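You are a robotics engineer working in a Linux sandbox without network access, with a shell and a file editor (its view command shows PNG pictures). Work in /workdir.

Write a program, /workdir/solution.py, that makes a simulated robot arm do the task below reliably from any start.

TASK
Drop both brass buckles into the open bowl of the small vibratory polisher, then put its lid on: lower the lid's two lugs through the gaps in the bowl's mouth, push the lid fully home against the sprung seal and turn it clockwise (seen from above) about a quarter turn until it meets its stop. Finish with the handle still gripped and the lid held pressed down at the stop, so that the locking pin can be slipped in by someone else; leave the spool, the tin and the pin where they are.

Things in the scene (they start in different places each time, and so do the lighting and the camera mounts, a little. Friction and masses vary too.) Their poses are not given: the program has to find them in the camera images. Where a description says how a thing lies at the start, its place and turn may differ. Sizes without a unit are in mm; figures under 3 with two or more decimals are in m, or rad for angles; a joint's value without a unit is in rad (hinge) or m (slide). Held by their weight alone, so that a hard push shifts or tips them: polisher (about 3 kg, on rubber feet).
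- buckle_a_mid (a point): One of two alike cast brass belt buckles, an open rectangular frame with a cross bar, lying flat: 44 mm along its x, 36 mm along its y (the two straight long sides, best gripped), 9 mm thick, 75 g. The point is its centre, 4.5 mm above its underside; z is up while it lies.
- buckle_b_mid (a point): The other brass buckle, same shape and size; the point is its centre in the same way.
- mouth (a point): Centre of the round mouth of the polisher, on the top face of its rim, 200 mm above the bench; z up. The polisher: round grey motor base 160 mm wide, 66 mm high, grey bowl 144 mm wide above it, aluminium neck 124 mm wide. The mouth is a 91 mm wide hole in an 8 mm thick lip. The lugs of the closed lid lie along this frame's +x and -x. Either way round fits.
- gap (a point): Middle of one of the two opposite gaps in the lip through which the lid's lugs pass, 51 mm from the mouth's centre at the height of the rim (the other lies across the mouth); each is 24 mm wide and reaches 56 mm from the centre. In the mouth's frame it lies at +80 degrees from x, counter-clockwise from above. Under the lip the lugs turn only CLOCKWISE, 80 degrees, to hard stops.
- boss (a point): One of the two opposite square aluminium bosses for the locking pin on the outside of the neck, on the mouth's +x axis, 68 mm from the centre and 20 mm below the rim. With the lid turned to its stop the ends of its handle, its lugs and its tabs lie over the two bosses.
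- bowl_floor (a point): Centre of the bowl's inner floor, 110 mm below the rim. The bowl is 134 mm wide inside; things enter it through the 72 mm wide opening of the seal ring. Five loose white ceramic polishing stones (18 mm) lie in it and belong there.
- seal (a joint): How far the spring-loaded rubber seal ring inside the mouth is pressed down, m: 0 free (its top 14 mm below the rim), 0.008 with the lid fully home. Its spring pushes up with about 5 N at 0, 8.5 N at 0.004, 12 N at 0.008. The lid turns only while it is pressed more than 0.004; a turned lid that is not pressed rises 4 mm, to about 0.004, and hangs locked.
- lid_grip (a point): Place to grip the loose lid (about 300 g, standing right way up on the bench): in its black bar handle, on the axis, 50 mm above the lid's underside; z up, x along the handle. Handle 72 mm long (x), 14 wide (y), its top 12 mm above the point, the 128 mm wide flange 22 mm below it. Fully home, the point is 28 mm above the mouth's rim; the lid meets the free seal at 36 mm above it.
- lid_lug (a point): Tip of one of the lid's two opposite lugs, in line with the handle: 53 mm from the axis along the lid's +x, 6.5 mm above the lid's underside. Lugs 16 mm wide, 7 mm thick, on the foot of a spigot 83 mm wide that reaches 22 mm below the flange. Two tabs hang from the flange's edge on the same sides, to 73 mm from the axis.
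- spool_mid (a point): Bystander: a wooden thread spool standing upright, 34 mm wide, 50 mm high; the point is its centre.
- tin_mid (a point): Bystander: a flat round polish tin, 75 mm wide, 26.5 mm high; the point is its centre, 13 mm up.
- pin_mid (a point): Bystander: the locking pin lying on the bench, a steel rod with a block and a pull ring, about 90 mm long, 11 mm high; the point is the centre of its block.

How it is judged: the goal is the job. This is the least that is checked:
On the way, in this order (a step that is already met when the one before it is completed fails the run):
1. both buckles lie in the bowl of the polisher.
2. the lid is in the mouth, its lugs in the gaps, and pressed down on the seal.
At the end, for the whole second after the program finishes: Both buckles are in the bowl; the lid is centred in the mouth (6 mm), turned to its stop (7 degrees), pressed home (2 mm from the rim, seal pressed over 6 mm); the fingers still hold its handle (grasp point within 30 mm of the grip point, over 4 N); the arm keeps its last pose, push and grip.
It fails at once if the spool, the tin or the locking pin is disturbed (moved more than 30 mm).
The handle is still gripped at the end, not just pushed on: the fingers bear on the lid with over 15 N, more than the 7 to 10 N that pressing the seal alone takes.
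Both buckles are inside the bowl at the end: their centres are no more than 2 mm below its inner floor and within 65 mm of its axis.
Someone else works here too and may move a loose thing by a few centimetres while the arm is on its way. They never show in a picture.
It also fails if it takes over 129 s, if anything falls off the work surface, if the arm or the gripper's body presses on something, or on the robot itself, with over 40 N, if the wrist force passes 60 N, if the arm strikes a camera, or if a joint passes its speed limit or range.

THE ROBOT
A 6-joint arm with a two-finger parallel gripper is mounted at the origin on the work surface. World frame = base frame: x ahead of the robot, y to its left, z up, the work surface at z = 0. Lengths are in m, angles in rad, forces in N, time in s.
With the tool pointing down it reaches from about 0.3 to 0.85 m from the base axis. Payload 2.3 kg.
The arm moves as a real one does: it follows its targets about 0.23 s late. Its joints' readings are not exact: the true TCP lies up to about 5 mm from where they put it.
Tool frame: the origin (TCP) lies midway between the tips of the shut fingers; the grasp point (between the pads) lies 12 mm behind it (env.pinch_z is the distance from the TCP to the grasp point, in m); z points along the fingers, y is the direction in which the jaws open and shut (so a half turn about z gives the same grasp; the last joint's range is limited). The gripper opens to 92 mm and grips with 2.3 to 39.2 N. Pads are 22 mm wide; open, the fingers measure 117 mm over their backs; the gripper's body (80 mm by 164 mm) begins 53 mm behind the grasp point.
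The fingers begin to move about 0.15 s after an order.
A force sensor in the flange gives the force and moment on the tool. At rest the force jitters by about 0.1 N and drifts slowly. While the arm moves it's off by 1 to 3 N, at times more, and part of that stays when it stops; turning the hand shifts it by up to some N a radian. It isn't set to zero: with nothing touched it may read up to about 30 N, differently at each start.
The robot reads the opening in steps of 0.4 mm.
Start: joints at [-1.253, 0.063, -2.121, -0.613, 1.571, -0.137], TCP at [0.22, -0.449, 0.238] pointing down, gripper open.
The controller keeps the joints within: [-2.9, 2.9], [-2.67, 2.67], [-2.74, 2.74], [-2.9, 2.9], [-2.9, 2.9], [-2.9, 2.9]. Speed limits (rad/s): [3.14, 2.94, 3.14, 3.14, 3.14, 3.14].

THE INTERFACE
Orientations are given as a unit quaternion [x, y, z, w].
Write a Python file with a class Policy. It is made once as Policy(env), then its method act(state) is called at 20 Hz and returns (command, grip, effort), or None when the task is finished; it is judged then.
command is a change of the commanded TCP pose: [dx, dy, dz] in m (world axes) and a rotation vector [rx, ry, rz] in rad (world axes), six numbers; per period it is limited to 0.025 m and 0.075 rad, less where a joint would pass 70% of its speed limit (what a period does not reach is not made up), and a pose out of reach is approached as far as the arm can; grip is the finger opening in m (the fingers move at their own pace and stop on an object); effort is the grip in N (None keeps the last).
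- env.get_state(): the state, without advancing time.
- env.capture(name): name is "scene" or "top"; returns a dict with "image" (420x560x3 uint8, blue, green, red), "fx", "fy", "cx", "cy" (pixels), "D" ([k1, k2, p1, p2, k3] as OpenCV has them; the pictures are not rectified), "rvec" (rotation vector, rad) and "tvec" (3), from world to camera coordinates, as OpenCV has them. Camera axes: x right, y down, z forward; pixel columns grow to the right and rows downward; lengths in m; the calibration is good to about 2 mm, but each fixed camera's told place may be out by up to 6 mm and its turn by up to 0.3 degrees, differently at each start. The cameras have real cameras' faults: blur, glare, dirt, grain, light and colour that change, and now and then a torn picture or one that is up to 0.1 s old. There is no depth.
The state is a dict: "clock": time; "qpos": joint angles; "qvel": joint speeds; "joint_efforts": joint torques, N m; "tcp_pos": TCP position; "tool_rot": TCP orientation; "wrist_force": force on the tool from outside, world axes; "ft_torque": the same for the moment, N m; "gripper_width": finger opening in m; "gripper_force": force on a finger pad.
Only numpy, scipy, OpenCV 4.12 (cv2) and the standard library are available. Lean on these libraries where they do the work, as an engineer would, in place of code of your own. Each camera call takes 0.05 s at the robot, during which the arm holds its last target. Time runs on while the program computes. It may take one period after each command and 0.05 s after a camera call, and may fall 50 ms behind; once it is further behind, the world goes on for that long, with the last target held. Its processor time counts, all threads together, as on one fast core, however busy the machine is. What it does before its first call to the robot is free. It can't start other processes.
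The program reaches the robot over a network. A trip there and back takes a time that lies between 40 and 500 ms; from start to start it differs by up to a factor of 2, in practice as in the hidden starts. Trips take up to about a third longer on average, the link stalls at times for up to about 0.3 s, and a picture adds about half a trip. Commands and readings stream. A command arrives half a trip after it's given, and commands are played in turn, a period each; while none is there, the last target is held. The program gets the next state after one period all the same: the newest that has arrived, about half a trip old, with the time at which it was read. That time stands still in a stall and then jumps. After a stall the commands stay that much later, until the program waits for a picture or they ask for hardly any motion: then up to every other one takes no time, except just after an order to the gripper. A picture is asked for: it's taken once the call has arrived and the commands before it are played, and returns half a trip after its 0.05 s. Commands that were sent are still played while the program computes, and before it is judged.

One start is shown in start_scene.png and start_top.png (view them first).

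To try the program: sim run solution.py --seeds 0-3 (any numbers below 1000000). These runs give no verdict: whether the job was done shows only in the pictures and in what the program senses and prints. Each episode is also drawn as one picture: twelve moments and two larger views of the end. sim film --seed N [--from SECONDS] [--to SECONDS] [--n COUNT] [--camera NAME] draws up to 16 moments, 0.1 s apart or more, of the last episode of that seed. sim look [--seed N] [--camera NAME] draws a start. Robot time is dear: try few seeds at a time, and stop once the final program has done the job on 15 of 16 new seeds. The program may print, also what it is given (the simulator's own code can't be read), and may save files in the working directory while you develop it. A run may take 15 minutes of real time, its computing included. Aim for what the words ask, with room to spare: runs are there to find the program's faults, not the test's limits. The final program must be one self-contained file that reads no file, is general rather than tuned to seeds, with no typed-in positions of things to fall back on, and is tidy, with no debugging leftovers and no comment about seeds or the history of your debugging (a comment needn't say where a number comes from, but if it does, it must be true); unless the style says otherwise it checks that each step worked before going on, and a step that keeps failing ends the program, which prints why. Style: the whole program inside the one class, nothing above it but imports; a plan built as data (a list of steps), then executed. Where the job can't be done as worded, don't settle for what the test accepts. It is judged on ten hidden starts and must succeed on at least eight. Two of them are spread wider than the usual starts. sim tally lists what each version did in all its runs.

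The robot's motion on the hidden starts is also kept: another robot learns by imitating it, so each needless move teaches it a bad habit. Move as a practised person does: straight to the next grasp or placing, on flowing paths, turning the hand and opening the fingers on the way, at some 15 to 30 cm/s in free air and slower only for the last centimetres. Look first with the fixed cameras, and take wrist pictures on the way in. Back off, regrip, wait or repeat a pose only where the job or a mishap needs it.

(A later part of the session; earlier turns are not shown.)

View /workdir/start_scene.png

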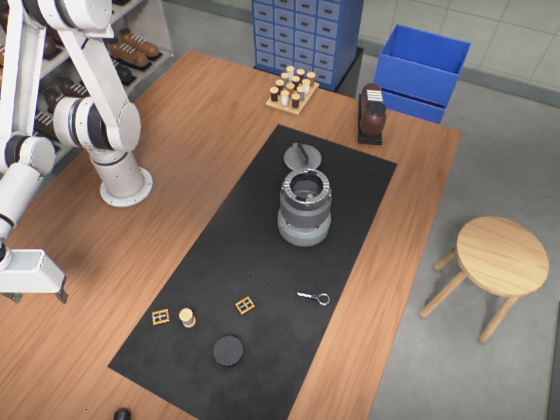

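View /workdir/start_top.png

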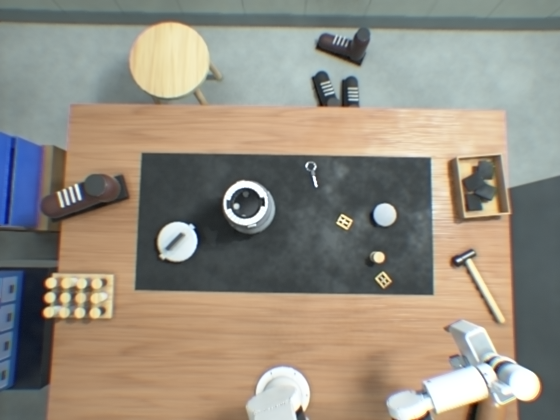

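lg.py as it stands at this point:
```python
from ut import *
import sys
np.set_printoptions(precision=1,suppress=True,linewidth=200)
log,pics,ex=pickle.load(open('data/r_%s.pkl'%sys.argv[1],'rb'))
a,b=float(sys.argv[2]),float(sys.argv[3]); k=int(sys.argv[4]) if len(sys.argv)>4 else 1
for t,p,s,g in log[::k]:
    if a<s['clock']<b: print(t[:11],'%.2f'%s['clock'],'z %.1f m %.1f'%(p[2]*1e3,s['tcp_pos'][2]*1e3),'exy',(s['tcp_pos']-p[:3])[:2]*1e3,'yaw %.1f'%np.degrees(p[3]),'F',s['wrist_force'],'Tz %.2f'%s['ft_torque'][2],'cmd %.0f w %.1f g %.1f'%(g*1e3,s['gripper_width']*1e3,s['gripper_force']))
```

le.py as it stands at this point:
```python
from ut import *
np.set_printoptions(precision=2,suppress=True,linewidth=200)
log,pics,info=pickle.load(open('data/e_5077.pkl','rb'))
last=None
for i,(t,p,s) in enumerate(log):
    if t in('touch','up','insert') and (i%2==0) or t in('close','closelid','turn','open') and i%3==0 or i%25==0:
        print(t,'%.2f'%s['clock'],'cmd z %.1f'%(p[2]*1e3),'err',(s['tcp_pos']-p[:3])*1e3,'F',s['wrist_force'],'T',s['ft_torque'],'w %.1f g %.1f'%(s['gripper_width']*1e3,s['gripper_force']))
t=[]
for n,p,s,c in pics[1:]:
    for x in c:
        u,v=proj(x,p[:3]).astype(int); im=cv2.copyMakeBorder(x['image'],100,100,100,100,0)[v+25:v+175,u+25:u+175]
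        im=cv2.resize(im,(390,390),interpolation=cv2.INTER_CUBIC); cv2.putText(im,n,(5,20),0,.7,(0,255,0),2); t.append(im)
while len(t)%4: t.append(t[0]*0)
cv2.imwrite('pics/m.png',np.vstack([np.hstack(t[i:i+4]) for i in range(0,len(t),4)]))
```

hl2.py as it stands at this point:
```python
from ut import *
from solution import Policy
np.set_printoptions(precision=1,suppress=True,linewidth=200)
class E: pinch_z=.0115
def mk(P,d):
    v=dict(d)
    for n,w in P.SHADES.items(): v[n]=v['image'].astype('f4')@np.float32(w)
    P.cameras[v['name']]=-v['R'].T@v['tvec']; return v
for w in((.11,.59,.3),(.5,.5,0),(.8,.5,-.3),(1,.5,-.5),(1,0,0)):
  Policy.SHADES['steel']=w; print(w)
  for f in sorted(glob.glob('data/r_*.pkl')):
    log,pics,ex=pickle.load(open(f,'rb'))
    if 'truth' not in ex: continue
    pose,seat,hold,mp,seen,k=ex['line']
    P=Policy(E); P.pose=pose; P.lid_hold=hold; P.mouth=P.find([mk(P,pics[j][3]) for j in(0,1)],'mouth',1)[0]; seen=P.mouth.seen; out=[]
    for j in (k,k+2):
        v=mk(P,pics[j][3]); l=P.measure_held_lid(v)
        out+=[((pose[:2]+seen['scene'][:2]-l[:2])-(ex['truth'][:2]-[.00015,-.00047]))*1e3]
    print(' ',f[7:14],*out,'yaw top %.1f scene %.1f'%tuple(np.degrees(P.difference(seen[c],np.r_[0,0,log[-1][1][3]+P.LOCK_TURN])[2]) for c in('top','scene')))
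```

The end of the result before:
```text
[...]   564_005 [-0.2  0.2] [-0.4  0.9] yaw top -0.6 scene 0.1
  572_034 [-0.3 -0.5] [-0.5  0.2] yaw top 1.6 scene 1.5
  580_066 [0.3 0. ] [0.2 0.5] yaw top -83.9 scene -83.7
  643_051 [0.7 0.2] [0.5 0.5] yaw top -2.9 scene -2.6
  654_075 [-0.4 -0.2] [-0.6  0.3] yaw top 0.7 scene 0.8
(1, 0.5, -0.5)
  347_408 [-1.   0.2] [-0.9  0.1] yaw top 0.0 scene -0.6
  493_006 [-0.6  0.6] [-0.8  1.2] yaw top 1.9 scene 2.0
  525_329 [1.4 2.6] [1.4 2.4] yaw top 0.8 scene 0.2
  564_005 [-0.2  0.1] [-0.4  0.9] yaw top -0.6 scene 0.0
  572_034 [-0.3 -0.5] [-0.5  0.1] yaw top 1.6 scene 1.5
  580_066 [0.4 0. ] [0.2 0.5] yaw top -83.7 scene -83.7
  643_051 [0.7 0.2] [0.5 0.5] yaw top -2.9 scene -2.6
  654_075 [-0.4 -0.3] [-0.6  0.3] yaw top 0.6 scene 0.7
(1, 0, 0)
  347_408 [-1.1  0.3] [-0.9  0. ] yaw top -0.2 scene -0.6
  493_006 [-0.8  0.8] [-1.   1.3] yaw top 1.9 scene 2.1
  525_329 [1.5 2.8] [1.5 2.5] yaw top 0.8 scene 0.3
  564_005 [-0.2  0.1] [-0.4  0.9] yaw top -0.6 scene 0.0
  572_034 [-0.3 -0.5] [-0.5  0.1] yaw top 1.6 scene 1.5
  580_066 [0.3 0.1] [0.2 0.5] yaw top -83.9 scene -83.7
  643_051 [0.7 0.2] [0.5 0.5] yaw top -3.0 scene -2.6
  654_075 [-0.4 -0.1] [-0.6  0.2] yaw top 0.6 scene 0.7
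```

```bash
cd /workdir; python3 lg.py 525_329 31 43 3 | cut -c1-100; cat > z.py <<'E'
exec(open('hl2.py').read().split('for w in')[0])
log,pics,ex=pickle.load(open('data/r_525_329.pkl','rb')); pose,seat,hold,mp,seen,k=ex['line']; P=Policy(E);P.pose=pose; P.lid_hold=hold; P.mouth=P.Thing('mouth',mp,seen)
t=[]
for j,kind in((1,'mouth'),(k,'mouth'),(k,'lid')):
    v=mk(P,pics[j][3]); l=seen['scene'] if kind=='mouth' else P.measure_held_lid(v); z=.2 if kind=='mouth' else pose[2]-hold['height']+.028
    im=ortho(v,l[0]-.09,l[0]+.09,l[1]-.09,l[1]+.09,z,.0003)[:600,:600].copy()
    for p in P.placed(P.models[kind][0],l)[0]: cv2.circle(im,(int((l[1]+.09-p[1])/.0003),int((l[0]+.09-p[0])/.0003)),1,(0,0,255),-1)
    t.append(im)
cv2.imwrite('pics/m.png',np.hstack(t))
E
python3 z.py
```

View /workdir/pics/m.png

```text
insert lid 31.12 z 266.4 m 283.6 exy [ 0.4 -0.9] yaw 120.9 F [-6.4 -0.2 -7.5] Tz 0.10 cmd 0 w 13.8 g
insert lid 31.24 z 254.7 m 283.6 exy [ 0.5 -1.3] yaw 120.9 F [-6.4 -0.3 -7.5] Tz 0.10 cmd 0 w 13.8 g
insert lid 31.42 z 247.0 m 282.9 exy [ 1.2 -1.1] yaw 120.9 F [-6.1 -0.6 -6.1] Tz 0.10 cmd 0 w 13.8 g
insert lid 31.57 z 241.8 m 273.1 exy [ 1.  -0.8] yaw 120.9 F [-6.5 -0.1 -6.9] Tz 0.11 cmd 0 w 13.8 g
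insert lid 31.73 z 237.6 m 258.3 exy [-0.3 -1. ] yaw 120.9 F [-7.  -0.8 -6.9] Tz 0.10 cmd 0 w 13.8 g
insert lid 31.88 z 237.6 m 250.1 exy [ 0.1 -0.6] yaw 120.9 F [-6.8 -0.2 -7.2] Tz 0.12 cmd 0 w 13.8 g
insert lid 32.02 z 237.6 m 244.6 exy [ 0.2 -0.5] yaw 120.9 F [-6.1 -0.5 -7.6] Tz 0.10 cmd 0 w 13.8 g
insert lid 32.17 z 236.6 m 240.1 exy [ 0.2 -0.5] yaw 120.9 F [-6.3 -0.7 -7.8] Tz 0.11 cmd 0 w 13.8 g
insert lid 32.32 z 234.6 m 238.1 exy [ 0.1 -0.5] yaw 120.9 F [-6.6 -0.8 -7. ] Tz 0.10 cmd 0 w 13.8 g
insert lid 32.48 z 234.6 m 238.2 exy [ 0.3 -0.4] yaw 120.9 F [-6.3 -0.4 -6.7] Tz 0.10 cmd 0 w 13.8 g
insert lid 32.62 z 234.1 m 237.6 exy [ 0.4 -0.4] yaw 120.9 F [-6.8 -0.4 -6.9] Tz 0.11 cmd 0 w 13.8 g
insert lid 32.77 z 231.8 m 235.3 exy [ 0.1 -0.5] yaw 120.9 F [-7.   0.1 -7.4] Tz 0.11 cmd 0 w 13.8 g
insert lid 32.91 z 231.0 m 234.5 exy [ 0.1 -0.5] yaw 120.9 F [-6.1 -0.3 -7.3] Tz 0.10 cmd 0 w 13.8 g
insert lid 33.08 z 231.0 m 234.6 exy [ 0.3 -0.4] yaw 120.9 F [-6.7 -0.4 -7.2] Tz 0.11 cmd 0 w 13.8 g
insert lid 33.23 z 229.4 m 232.9 exy [ 0.2 -0.5] yaw 120.9 F [-6.5 -0.5 -6.7] Tz 0.10 cmd 0 w 13.8 g
probe 33.38 z 228.6 m 231.2 exy [ 0.  -0.6] yaw 120.9 F [-6.5 -0.9 -7.4] Tz 0.10 cmd 0 w 13.8 g 39.0
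probe 33.51 z 228.6 m 231.1 exy [ 0.2 -0.5] yaw 120.9 F [-6.4 -0.5 -7.3] Tz 0.11 cmd 0 w 13.8 g 39.0
probe 33.67 z 228.6 m 230.3 exy [ 0.3 -0.4] yaw 120.9 F [-6.2 -0.3 -7.3] Tz 0.10 cmd 0 w 13.8 g 39.0
probe 33.82 z 228.6 m 228.7 exy [ 0.  -0.5] yaw 120.9 F [-6.2 -0.1 -7.6] Tz 0.11 cmd 0 w 13.8 g 39.0
probe 33.97 z 228.6 m 228.6 exy [ 0.3 -0.4] yaw 120.9 F [-6.2 -0.7 -7.6] Tz 0.11 cmd 0 w 13.8 g 39.0
probe 34.12 z 228.6 m 228.6 exy [ 0.9 -0. ] yaw 120.9 F [-6.1 -0.6 -7.6] Tz 0.10 cmd 0 w 13.8 g 39.0
probe 34.27 z 228.6 m 228.6 exy [1.5 0.3] yaw 120.9 F [-6.2 -0.3 -7.2] Tz 0.11 cmd 0 w 13.8 g 39.0
probe 34.42 z 228.6 m 228.5 exy [2.  0.6] yaw 120.9 F [-6.2 -0.6 -7.6] Tz 0.10 cmd 0 w 13.8 g 39.0
probe 34.56 z 228.6 m 227.8 exy [2.1 0.7] yaw 120.9 F [-6.2 -0.3 -7.1] Tz 0.10 cmd 0 w 13.8 g 39.0
probe 34.73 z 228.6 m 227.9 exy [2.  0.8] yaw 120.9 F [-6.3 -0.6 -7.5] Tz 0.11 cmd 0 w 13.8 g 39.0
probe 34.85 z 228.6 m 228.4 exy [2.2 0.9] yaw 120.9 F [-5.8 -0.4 -7.5] Tz 0.10 cmd 0 w 13.8 g 39.0
probe 35.01 z 228.6 m 228.5 exy [2.1 0.9] yaw 120.9 F [-6.2 -0.9 -7.1] Tz 0.10 cmd 0 w 13.8 g 39.0
probe 35.16 z 228.6 m 228.5 exy [2.1 1. ] yaw 120.9 F [-6.2 -0.3 -7.1] Tz 0.10 cmd 0 w 13.8 g 39.0
probe 35.33 z 228.6 m 228.5 exy [2. 1.] yaw 120.9 F [-6.  -0.4 -7.2] Tz 0.10 cmd 0 w 13.8 g 39.0
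probe 35.47 z 228.6 m 228.6 exy [2.  1.1] yaw 120.9 F [-6.8 -0.5 -7. ] Tz 0.11 cmd 0 w 13.8 g 39.0
probe 35.61 z 228.6 m 228.6 exy [2.  1.1] yaw 120.9 F [-5.8 -0.9 -7.6] Tz 0.10 cmd 0 w 13.8 g 39.0
probe 35.76 z 228.6 m 228.6 exy [2.1 1. ] yaw 120.9 F [-6.  -0.6 -7.2] Tz 0.10 cmd 0 w 13.8 g 39.0
probe 35.92 z 228.6 m 228.5 exy [2.1 0.8] yaw 120.9 F [-6.  -0.3 -6.9] Tz 0.10 cmd 0 w 13.8 g 39.0
probe 36.08 z 228.6 m 228.8 exy [2.4 0.8] yaw 120.9 F [-3.8  0.2 -7.2] Tz 0.09 cmd 0 w 13.8 g 39.0
probe 36.20 z 228.6 m 229.1 exy [-2.6 -1.6] yaw 120.9 F [-2.6  0.8 -7.8] Tz 0.08 cmd 0 w 13.8 g 39.0
probe 36.37 z 228.6 m 229.4 exy [-3.  -1.9] yaw 120.9 F [-0.2  1.5 -8.1] Tz 0.07 cmd 0 w 13.8 g 39.0
probe 36.52 z 228.6 m 229.7 exy [-3.3 -2.2] yaw 120.9 F [ 1.   1.7 -9.2] Tz 0.09 cmd 0 w 13.8 g 39.0
probe 36.67 z 228.6 m 229.4 exy [-2.6 -1.9] yaw 120.9 F [-6.2 -0.5 -7. ] Tz 0.10 cmd 0 w 13.8 g 39.0
probe 36.83 z 228.6 m 228.2 exy [-1.7 -1.5] yaw 120.9 F [-6.3 -0.6 -7.7] Tz 0.10 cmd 0 w 13.8 g 39.0
probe 36.96 z 228.6 m 228.3 exy [-1.8 -1.6] yaw 120.9 F [-6.3 -0.7 -6.8] Tz 0.10 cmd 0 w 13.8 g 39.0
probe 37.12 z 228.6 m 228.6 exy [-1.9 -1.8] yaw 120.9 F [-6.5 -0.7 -7.5] Tz 0.11 cmd 0 w 13.8 g 39.0
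probe 37.26 z 228.6 m 228.6 exy [-1.9 -1.8] yaw 120.9 F [-6.7 -0.5 -7.7] Tz 0.11 cmd 0 w 13.8 g 39.0
probe 37.42 z 228.6 m 228.5 exy [-1.8 -1.8] yaw 120.9 F [-6.1 -0.2 -7.7] Tz 0.11 cmd 0 w 13.8 g 39.0
probe 37.58 z 228.6 m 228.5 exy [-1.8 -1.9] yaw 120.9 F [-6.2 -0.6 -7.9] Tz 0.10 cmd 0 w 13.8 g 39.0
probe 37.73 z 228.6 m 228.6 exy [-1.7 -1.9] yaw 120.9 F [-6.4 -0.4 -7.7] Tz 0.11 cmd 0 w 13.8 g 39.0
probe 37.88 z 228.6 m 228.6 exy [-1.7 -2. ] yaw 120.9 F [-6.7 -0.5 -7.8] Tz 0.10 cmd 0 w 13.8 g 39.0
probe 38.02 z 228.6 m 228.6 exy [-1.7 -2. ] yaw 120.9 F [-6.2 -0.3 -7.6] Tz 0.10 cmd 0 w 13.8 g 39.0
probe 38.14 z 228.6 m 228.6 exy [-1.8 -2.1] yaw 120.9 F [-6.5 -0.4 -7.3] Tz 0.10 cmd 0 w 13.8 g 39.0
probe 38.33 z 228.6 m 228.5 exy [-1.9 -1.8] yaw 120.9 F [-6.7 -1.9 -7.6] Tz 0.09 cmd 0 w 13.8 g 39.0
probe 38.48 z 228.6 m 228.1 exy [2.7 1.6] yaw 120.9 F [-8.7 -3.7 -6.8] Tz 0.10 cmd 0 w 13.8 g 39.0
probe 38.62 z 228.6 m 227.8 exy [3.  1.8] yaw 120.9 F [-11.4  -5.2  -6.2] Tz 0.11 cmd 0 w 13.8 g 39.
probe 38.77 z 228.6 m 227.7 exy [3.4 2. ] yaw 120.9 F [-11.3  -4.2  -5.9] Tz 0.12 cmd 0 w 13.8 g 39.
probe 38.92 z 228.6 m 227.9 exy [3.7 1. ] yaw 120.9 F [-5.8 -0.7 -7.6] Tz 0.10 cmd 0 w 13.8 g 39.0
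probe 39.06 z 228.6 m 228.7 exy [2.2 0.4] yaw 120.9 F [-6.2 -0.2 -7.7] Tz 0.10 cmd 0 w 13.8 g 39.0
probe 39.23 z 228.6 m 228.7 exy [1.7 0. ] yaw 120.9 F [-5.9 -0.  -6.9] Tz 0.10 cmd 0 w 13.8 g 39.0
probe 39.38 z 228.6 m 228.4 exy [ 0.9 -0.4] yaw 120.9 F [-5.7  0.  -7.4] Tz 0.10 cmd 0 w 13.8 g 39.0
probe 39.52 z 228.6 m 228.5 exy [ 0.7 -1.2] yaw 120.9 F [-6.3 -0.5 -7.2] Tz 0.10 cmd 0 w 13.8 g 39.0
probe 39.67 z 228.6 m 228.6 exy [ 1.1 -1.8] yaw 120.9 F [-6.3  0.2 -7.2] Tz 0.10 cmd 0 w 13.8 g 39.0
probe 39.83 z 228.6 m 228.5 exy [ 1.3 -2.4] yaw 120.9 F [-6.3 -0.2 -7.4] Tz 0.11 cmd 0 w 13.8 g 39.0
probe 39.97 z 228.6 m 228.5 exy [ 1.6 -2.9] yaw 120.9 F [-6.3 -0.1 -7.7] Tz 0.10 cmd 0 w 13.8 g 39.0
probe 40.12 z 228.6 m 228.5 exy [ 1.6 -2.8] yaw 120.9 F [-6.4 -0.1 -7.7] Tz 0.10 cmd 0 w 13.8 g 39.0
probe 40.27 z 228.6 m 228.5 exy [ 1.7 -3. ] yaw 120.9 F [-5.3 -2.  -7.3] Tz 0.10 cmd 0 w 13.8 g 39.0
probe 40.42 z 228.6 m 228.6 exy [-1.5  2.6] yaw 120.9 F [-4.4 -2.9 -7. ] Tz 0.12 cmd 0 w 13.8 g 39.0
probe 40.58 z 228.6 m 228.6 exy [-1.7  2.9] yaw 120.9 F [-3.2 -5.3 -7. ] Tz 0.12 cmd 0 w 13.8 g 39.0
probe 40.72 z 228.6 m 228.7 exy [-1.8  3. ] yaw 120.9 F [-2.  -5.9 -6.4] Tz 0.12 cmd 0 w 13.8 g 39.0
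probe 40.88 z 228.6 m 228.7 exy [-2.   3.3] yaw 120.9 F [-2.4 -5.1 -6.8] Tz 0.10 cmd 0 w 13.8 g 39.0
probe 41.00 z 228.6 m 228.7 exy [-1.8  3. ] yaw 120.9 F [-4.8 -1.2 -7.5] Tz 0.09 cmd 0 w 13.8 g 39.0
probe 41.17 z 228.6 m 228.5 exy [-1.6  2.4] yaw 120.9 F [-5.7 -0.6 -7.6] Tz 0.10 cmd 0 w 13.8 g 39.0
probe 41.33 z 228.6 m 228.5 exy [-1.4  2.1] yaw 120.9 F [-6.3 -0.1 -7. ] Tz 0.10 cmd 0 w 13.8 g 39.0
probe 41.47 z 228.6 m 228.6 exy [-1.2  1.8] yaw 120.9 F [-7.3 -0.3 -6.4] Tz 0.11 cmd 0 w 13.8 g 39.0
probe 41.62 z 228.6 m 228.6 exy [-1.1  1.6] yaw 120.9 F [-6.5 -0.2 -7.5] Tz 0.11 cmd 0 w 13.8 g 39.0
probe 41.77 z 228.6 m 228.6 exy [-1.   1.6] yaw 120.9 F [-6.4 -0.2 -6.8] Tz 0.10 cmd 0 w 13.8 g 39.0
probe 41.92 z 228.6 m 228.6 exy [-1.1  1.6] yaw 120.9 F [-7.3  0.6 -7. ] Tz 0.12 cmd 0 w 13.8 g 39.0
probe 42.08 z 228.6 m 228.6 exy [ 1.6 -2.6] yaw 120.9 F [-8.1  1.9 -6.4] Tz 0.12 cmd 0 w 13.8 g 39.0
probe 42.23 z 228.6 m 228.5 exy [ 1.7 -3. ] yaw 120.9 F [-9.3  3.2 -6.5] Tz 0.12 cmd 0 w 13.8 g 39.0
probe 42.38 z 228.6 m 228.5 exy [ 1.8 -3.2] yaw 120.9 F [-10.2   4.3  -6.3] Tz 0.13 cmd 0 w 13.8 g 3
probe 42.52 z 228.6 m 228.5 exy [ 1.4 -2.9] yaw 120.9 F [-7.4  2.2 -8. ] Tz 0.12 cmd 0 w 13.8 g 39.0
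probe 42.67 z 228.6 m 228.5 exy [ 1.  -2.4] yaw 120.9 F [-6.3  0.  -7.7] Tz 0.11 cmd 0 w 13.8 g 39.0
probe 42.80 z 228.6 m 228.5 exy [ 0.6 -1.8] yaw 120.9 F [-6.3 -1.3 -8.1] Tz 0.11 cmd 0 w 13.8 g 39.0
probe 42.98 z 228.6 m 228.5 exy [ 0.2 -1.1] yaw 120.9 F [-6.3 -0.3 -7.6] Tz 0.11 cmd 0 w 13.8 g 39.0
```

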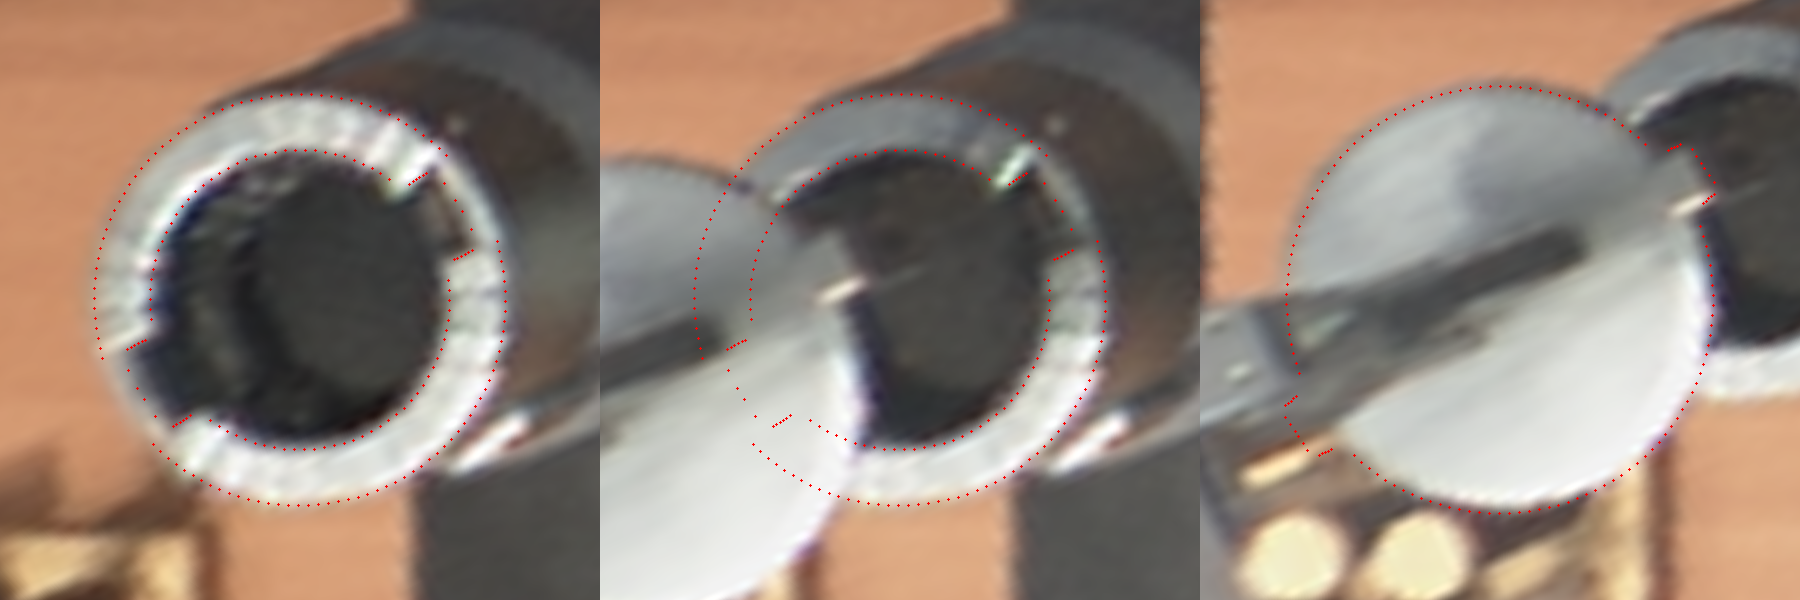

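```bash
cd /workdir; cat >> z.py <<'E'
t=[]
for sh in('grey','steel'):
    im,o=P.plan_view(v,sh,l,(.09,.09),z,.0005)
    pol=cv2.warpPolar(im,(180,360),(180,180),180,cv2.INTER_CUBIC)[:,100:160]
    pol=cv2.resize(cv2.cvtColor(np.clip(pol,0,255).astype('u1'),8),None,fx=6,fy=3,interpolation=cv2.INTER_CUBIC); pol[::6,28*6+3]=(0,0,255); t.append(pol)
cv2.imwrite('pics/m.png',np.hstack(t))
for d in((0,0),(.002,.002),(.003,.003),(-.002,0)): print((P.refine(v,'lid',z,np.r_[l[:2]+d,pose[3]])-l)*[1e3,1e3,57])
E
python3 z.py
```

View /workdir/pics/m.png

```text
[-0.  0.  0.]
[-0.  -0.   0.1]
[-0.   0.1  0. ]
[ 0. -0.  0.]
```

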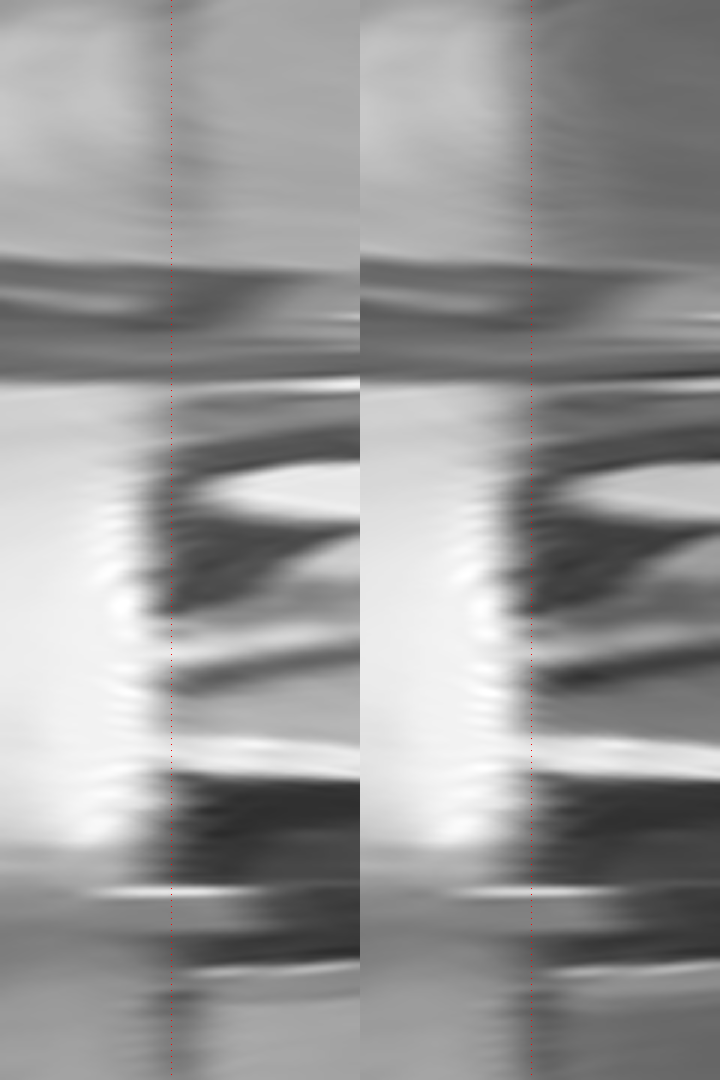

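```bash
cd /workdir; cat > hl3.py <<'E'
exec(open('hl2.py').read().split('for w in')[0])
for kk,sg in((0,1),(100,.7),(200,.7),(400,.7),(200,1.2)):
  print(kk,sg); R=[]
  def mk2(P,d):
    v=mk(P,d); im=cv2.GaussianBlur(v['image'].astype('f4'),(0,0),sg)+30
    v['steel']=v['grey']+kk*np.log(im[...,0]/im[...,2]); return v
  for f in sorted(glob.glob('data/r_*.pkl')):
    log,pics,ex=pickle.load(open(f,'rb'))
    if 'truth' not in ex: continue
    pose,seat,hold,mp,seen,k=ex['line']
    P=Policy(E); P.pose=pose; P.lid_hold=hold; P.mouth=P.find([mk(P,pics[j][3]) for j in(0,1)],'mouth',1)[0]; seen=P.mouth.seen; out=[]
    for j in (k,k+2):
        v=mk2(P,pics[j][3]); l=P.measure_held_lid(v)
        out+=[((pose[:2]+seen['scene'][:2]-l[:2])-(ex['truth'][:2]-[.00015,-.00047]))*1e3]
    print(' ',f[7:14],*out)
E
python3 hl3.py
```

```text
0 1
  347_408 [-1.1 -0.3] [-1.  -0.3]
  493_006 [0.4 0.5] [-1.2  1.4]
  525_329 [1.7 2.9] [1.6 2.6]
  564_005 [-0.2  0.3] [-0.4  0.9]
  572_034 [-0.3 -0.5] [-0.5  0.2]
  580_066 [ 0.3 -0. ] [0.2 0.4]
  643_051 [0.7 0. ] [0.5 0.4]
  654_075 [-0.4 -0.3] [-0.7  0.3]
100 0.7
  347_408 [-0.9 -0. ] [-0.8 -0.1]
  493_006 [-1.   0.8] [-1.1  1.4]
  525_329 [1.6 2.8] [1.5 2.5]
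  564_005 [-0.2  0.2] [-0.4  0.9]
  572_034 [-0.3 -0.4] [-0.4  0.2]
  580_066 [ 0.4 -0.1] [0.2 0.5]
  643_051 [0.7 0. ] [0.5 0.4]
  654_075 [-0.3 -0.3] [-0.7  0.2]
200 0.7
  347_408 [-1.   0.2] [-0.8 -0.1]
  493_006 [-0.5  0.5] [-0.8  1.2]
  525_329 [1.5 2.6] [1.5 2.3]
  564_005 [-0.2  0.2] [-0.4  0.9]
  572_034 [-0.3 -0.5] [-0.4  0.2]
  580_066 [ 0.4 -0.1] [0.2 0.5]
  643_051 [0.7 0. ] [0.5 0.5]
  654_075 [-0.3 -0.3] [-0.6  0.3]
400 0.7
  347_408 [-0.8  0.4] [-0.9  0.3]
  493_006 [-0.2  0.4] [-0.4  1. ]
  525_329 [1.4 2.4] [1.4 2.1]
  564_005 [-0.2  0.2] [-0.4  1. ]
  572_034 [-0.3 -0.4] [-0.4  0.1]
  580_066 [ 0.4 -0.1] [0.2 0.5]
  643_051 [0.8 0.1] [0.5 0.6]
  654_075 [-0.2 -0.3] [-0.6  0.3]
200 1.2
  347_408 [-1.1  0.1] [-0.8 -0.3]
  493_006 [-1.   0.7] [-1.1  1.3]
  525_329 [1.6 2.8] [1.5 2.4]
  564_005 [-0.2  0.2] [-0.4  0.9]
  572_034 [-0.3 -0.4] [-0.5  0.2]
  580_066 [ 0.4 -0.1] [0.2 0.5]
  643_051 [ 0.7 -0. ] [0.5 0.5]
  654_075 [-0.3 -0.3] [-0.7  0.3]
```

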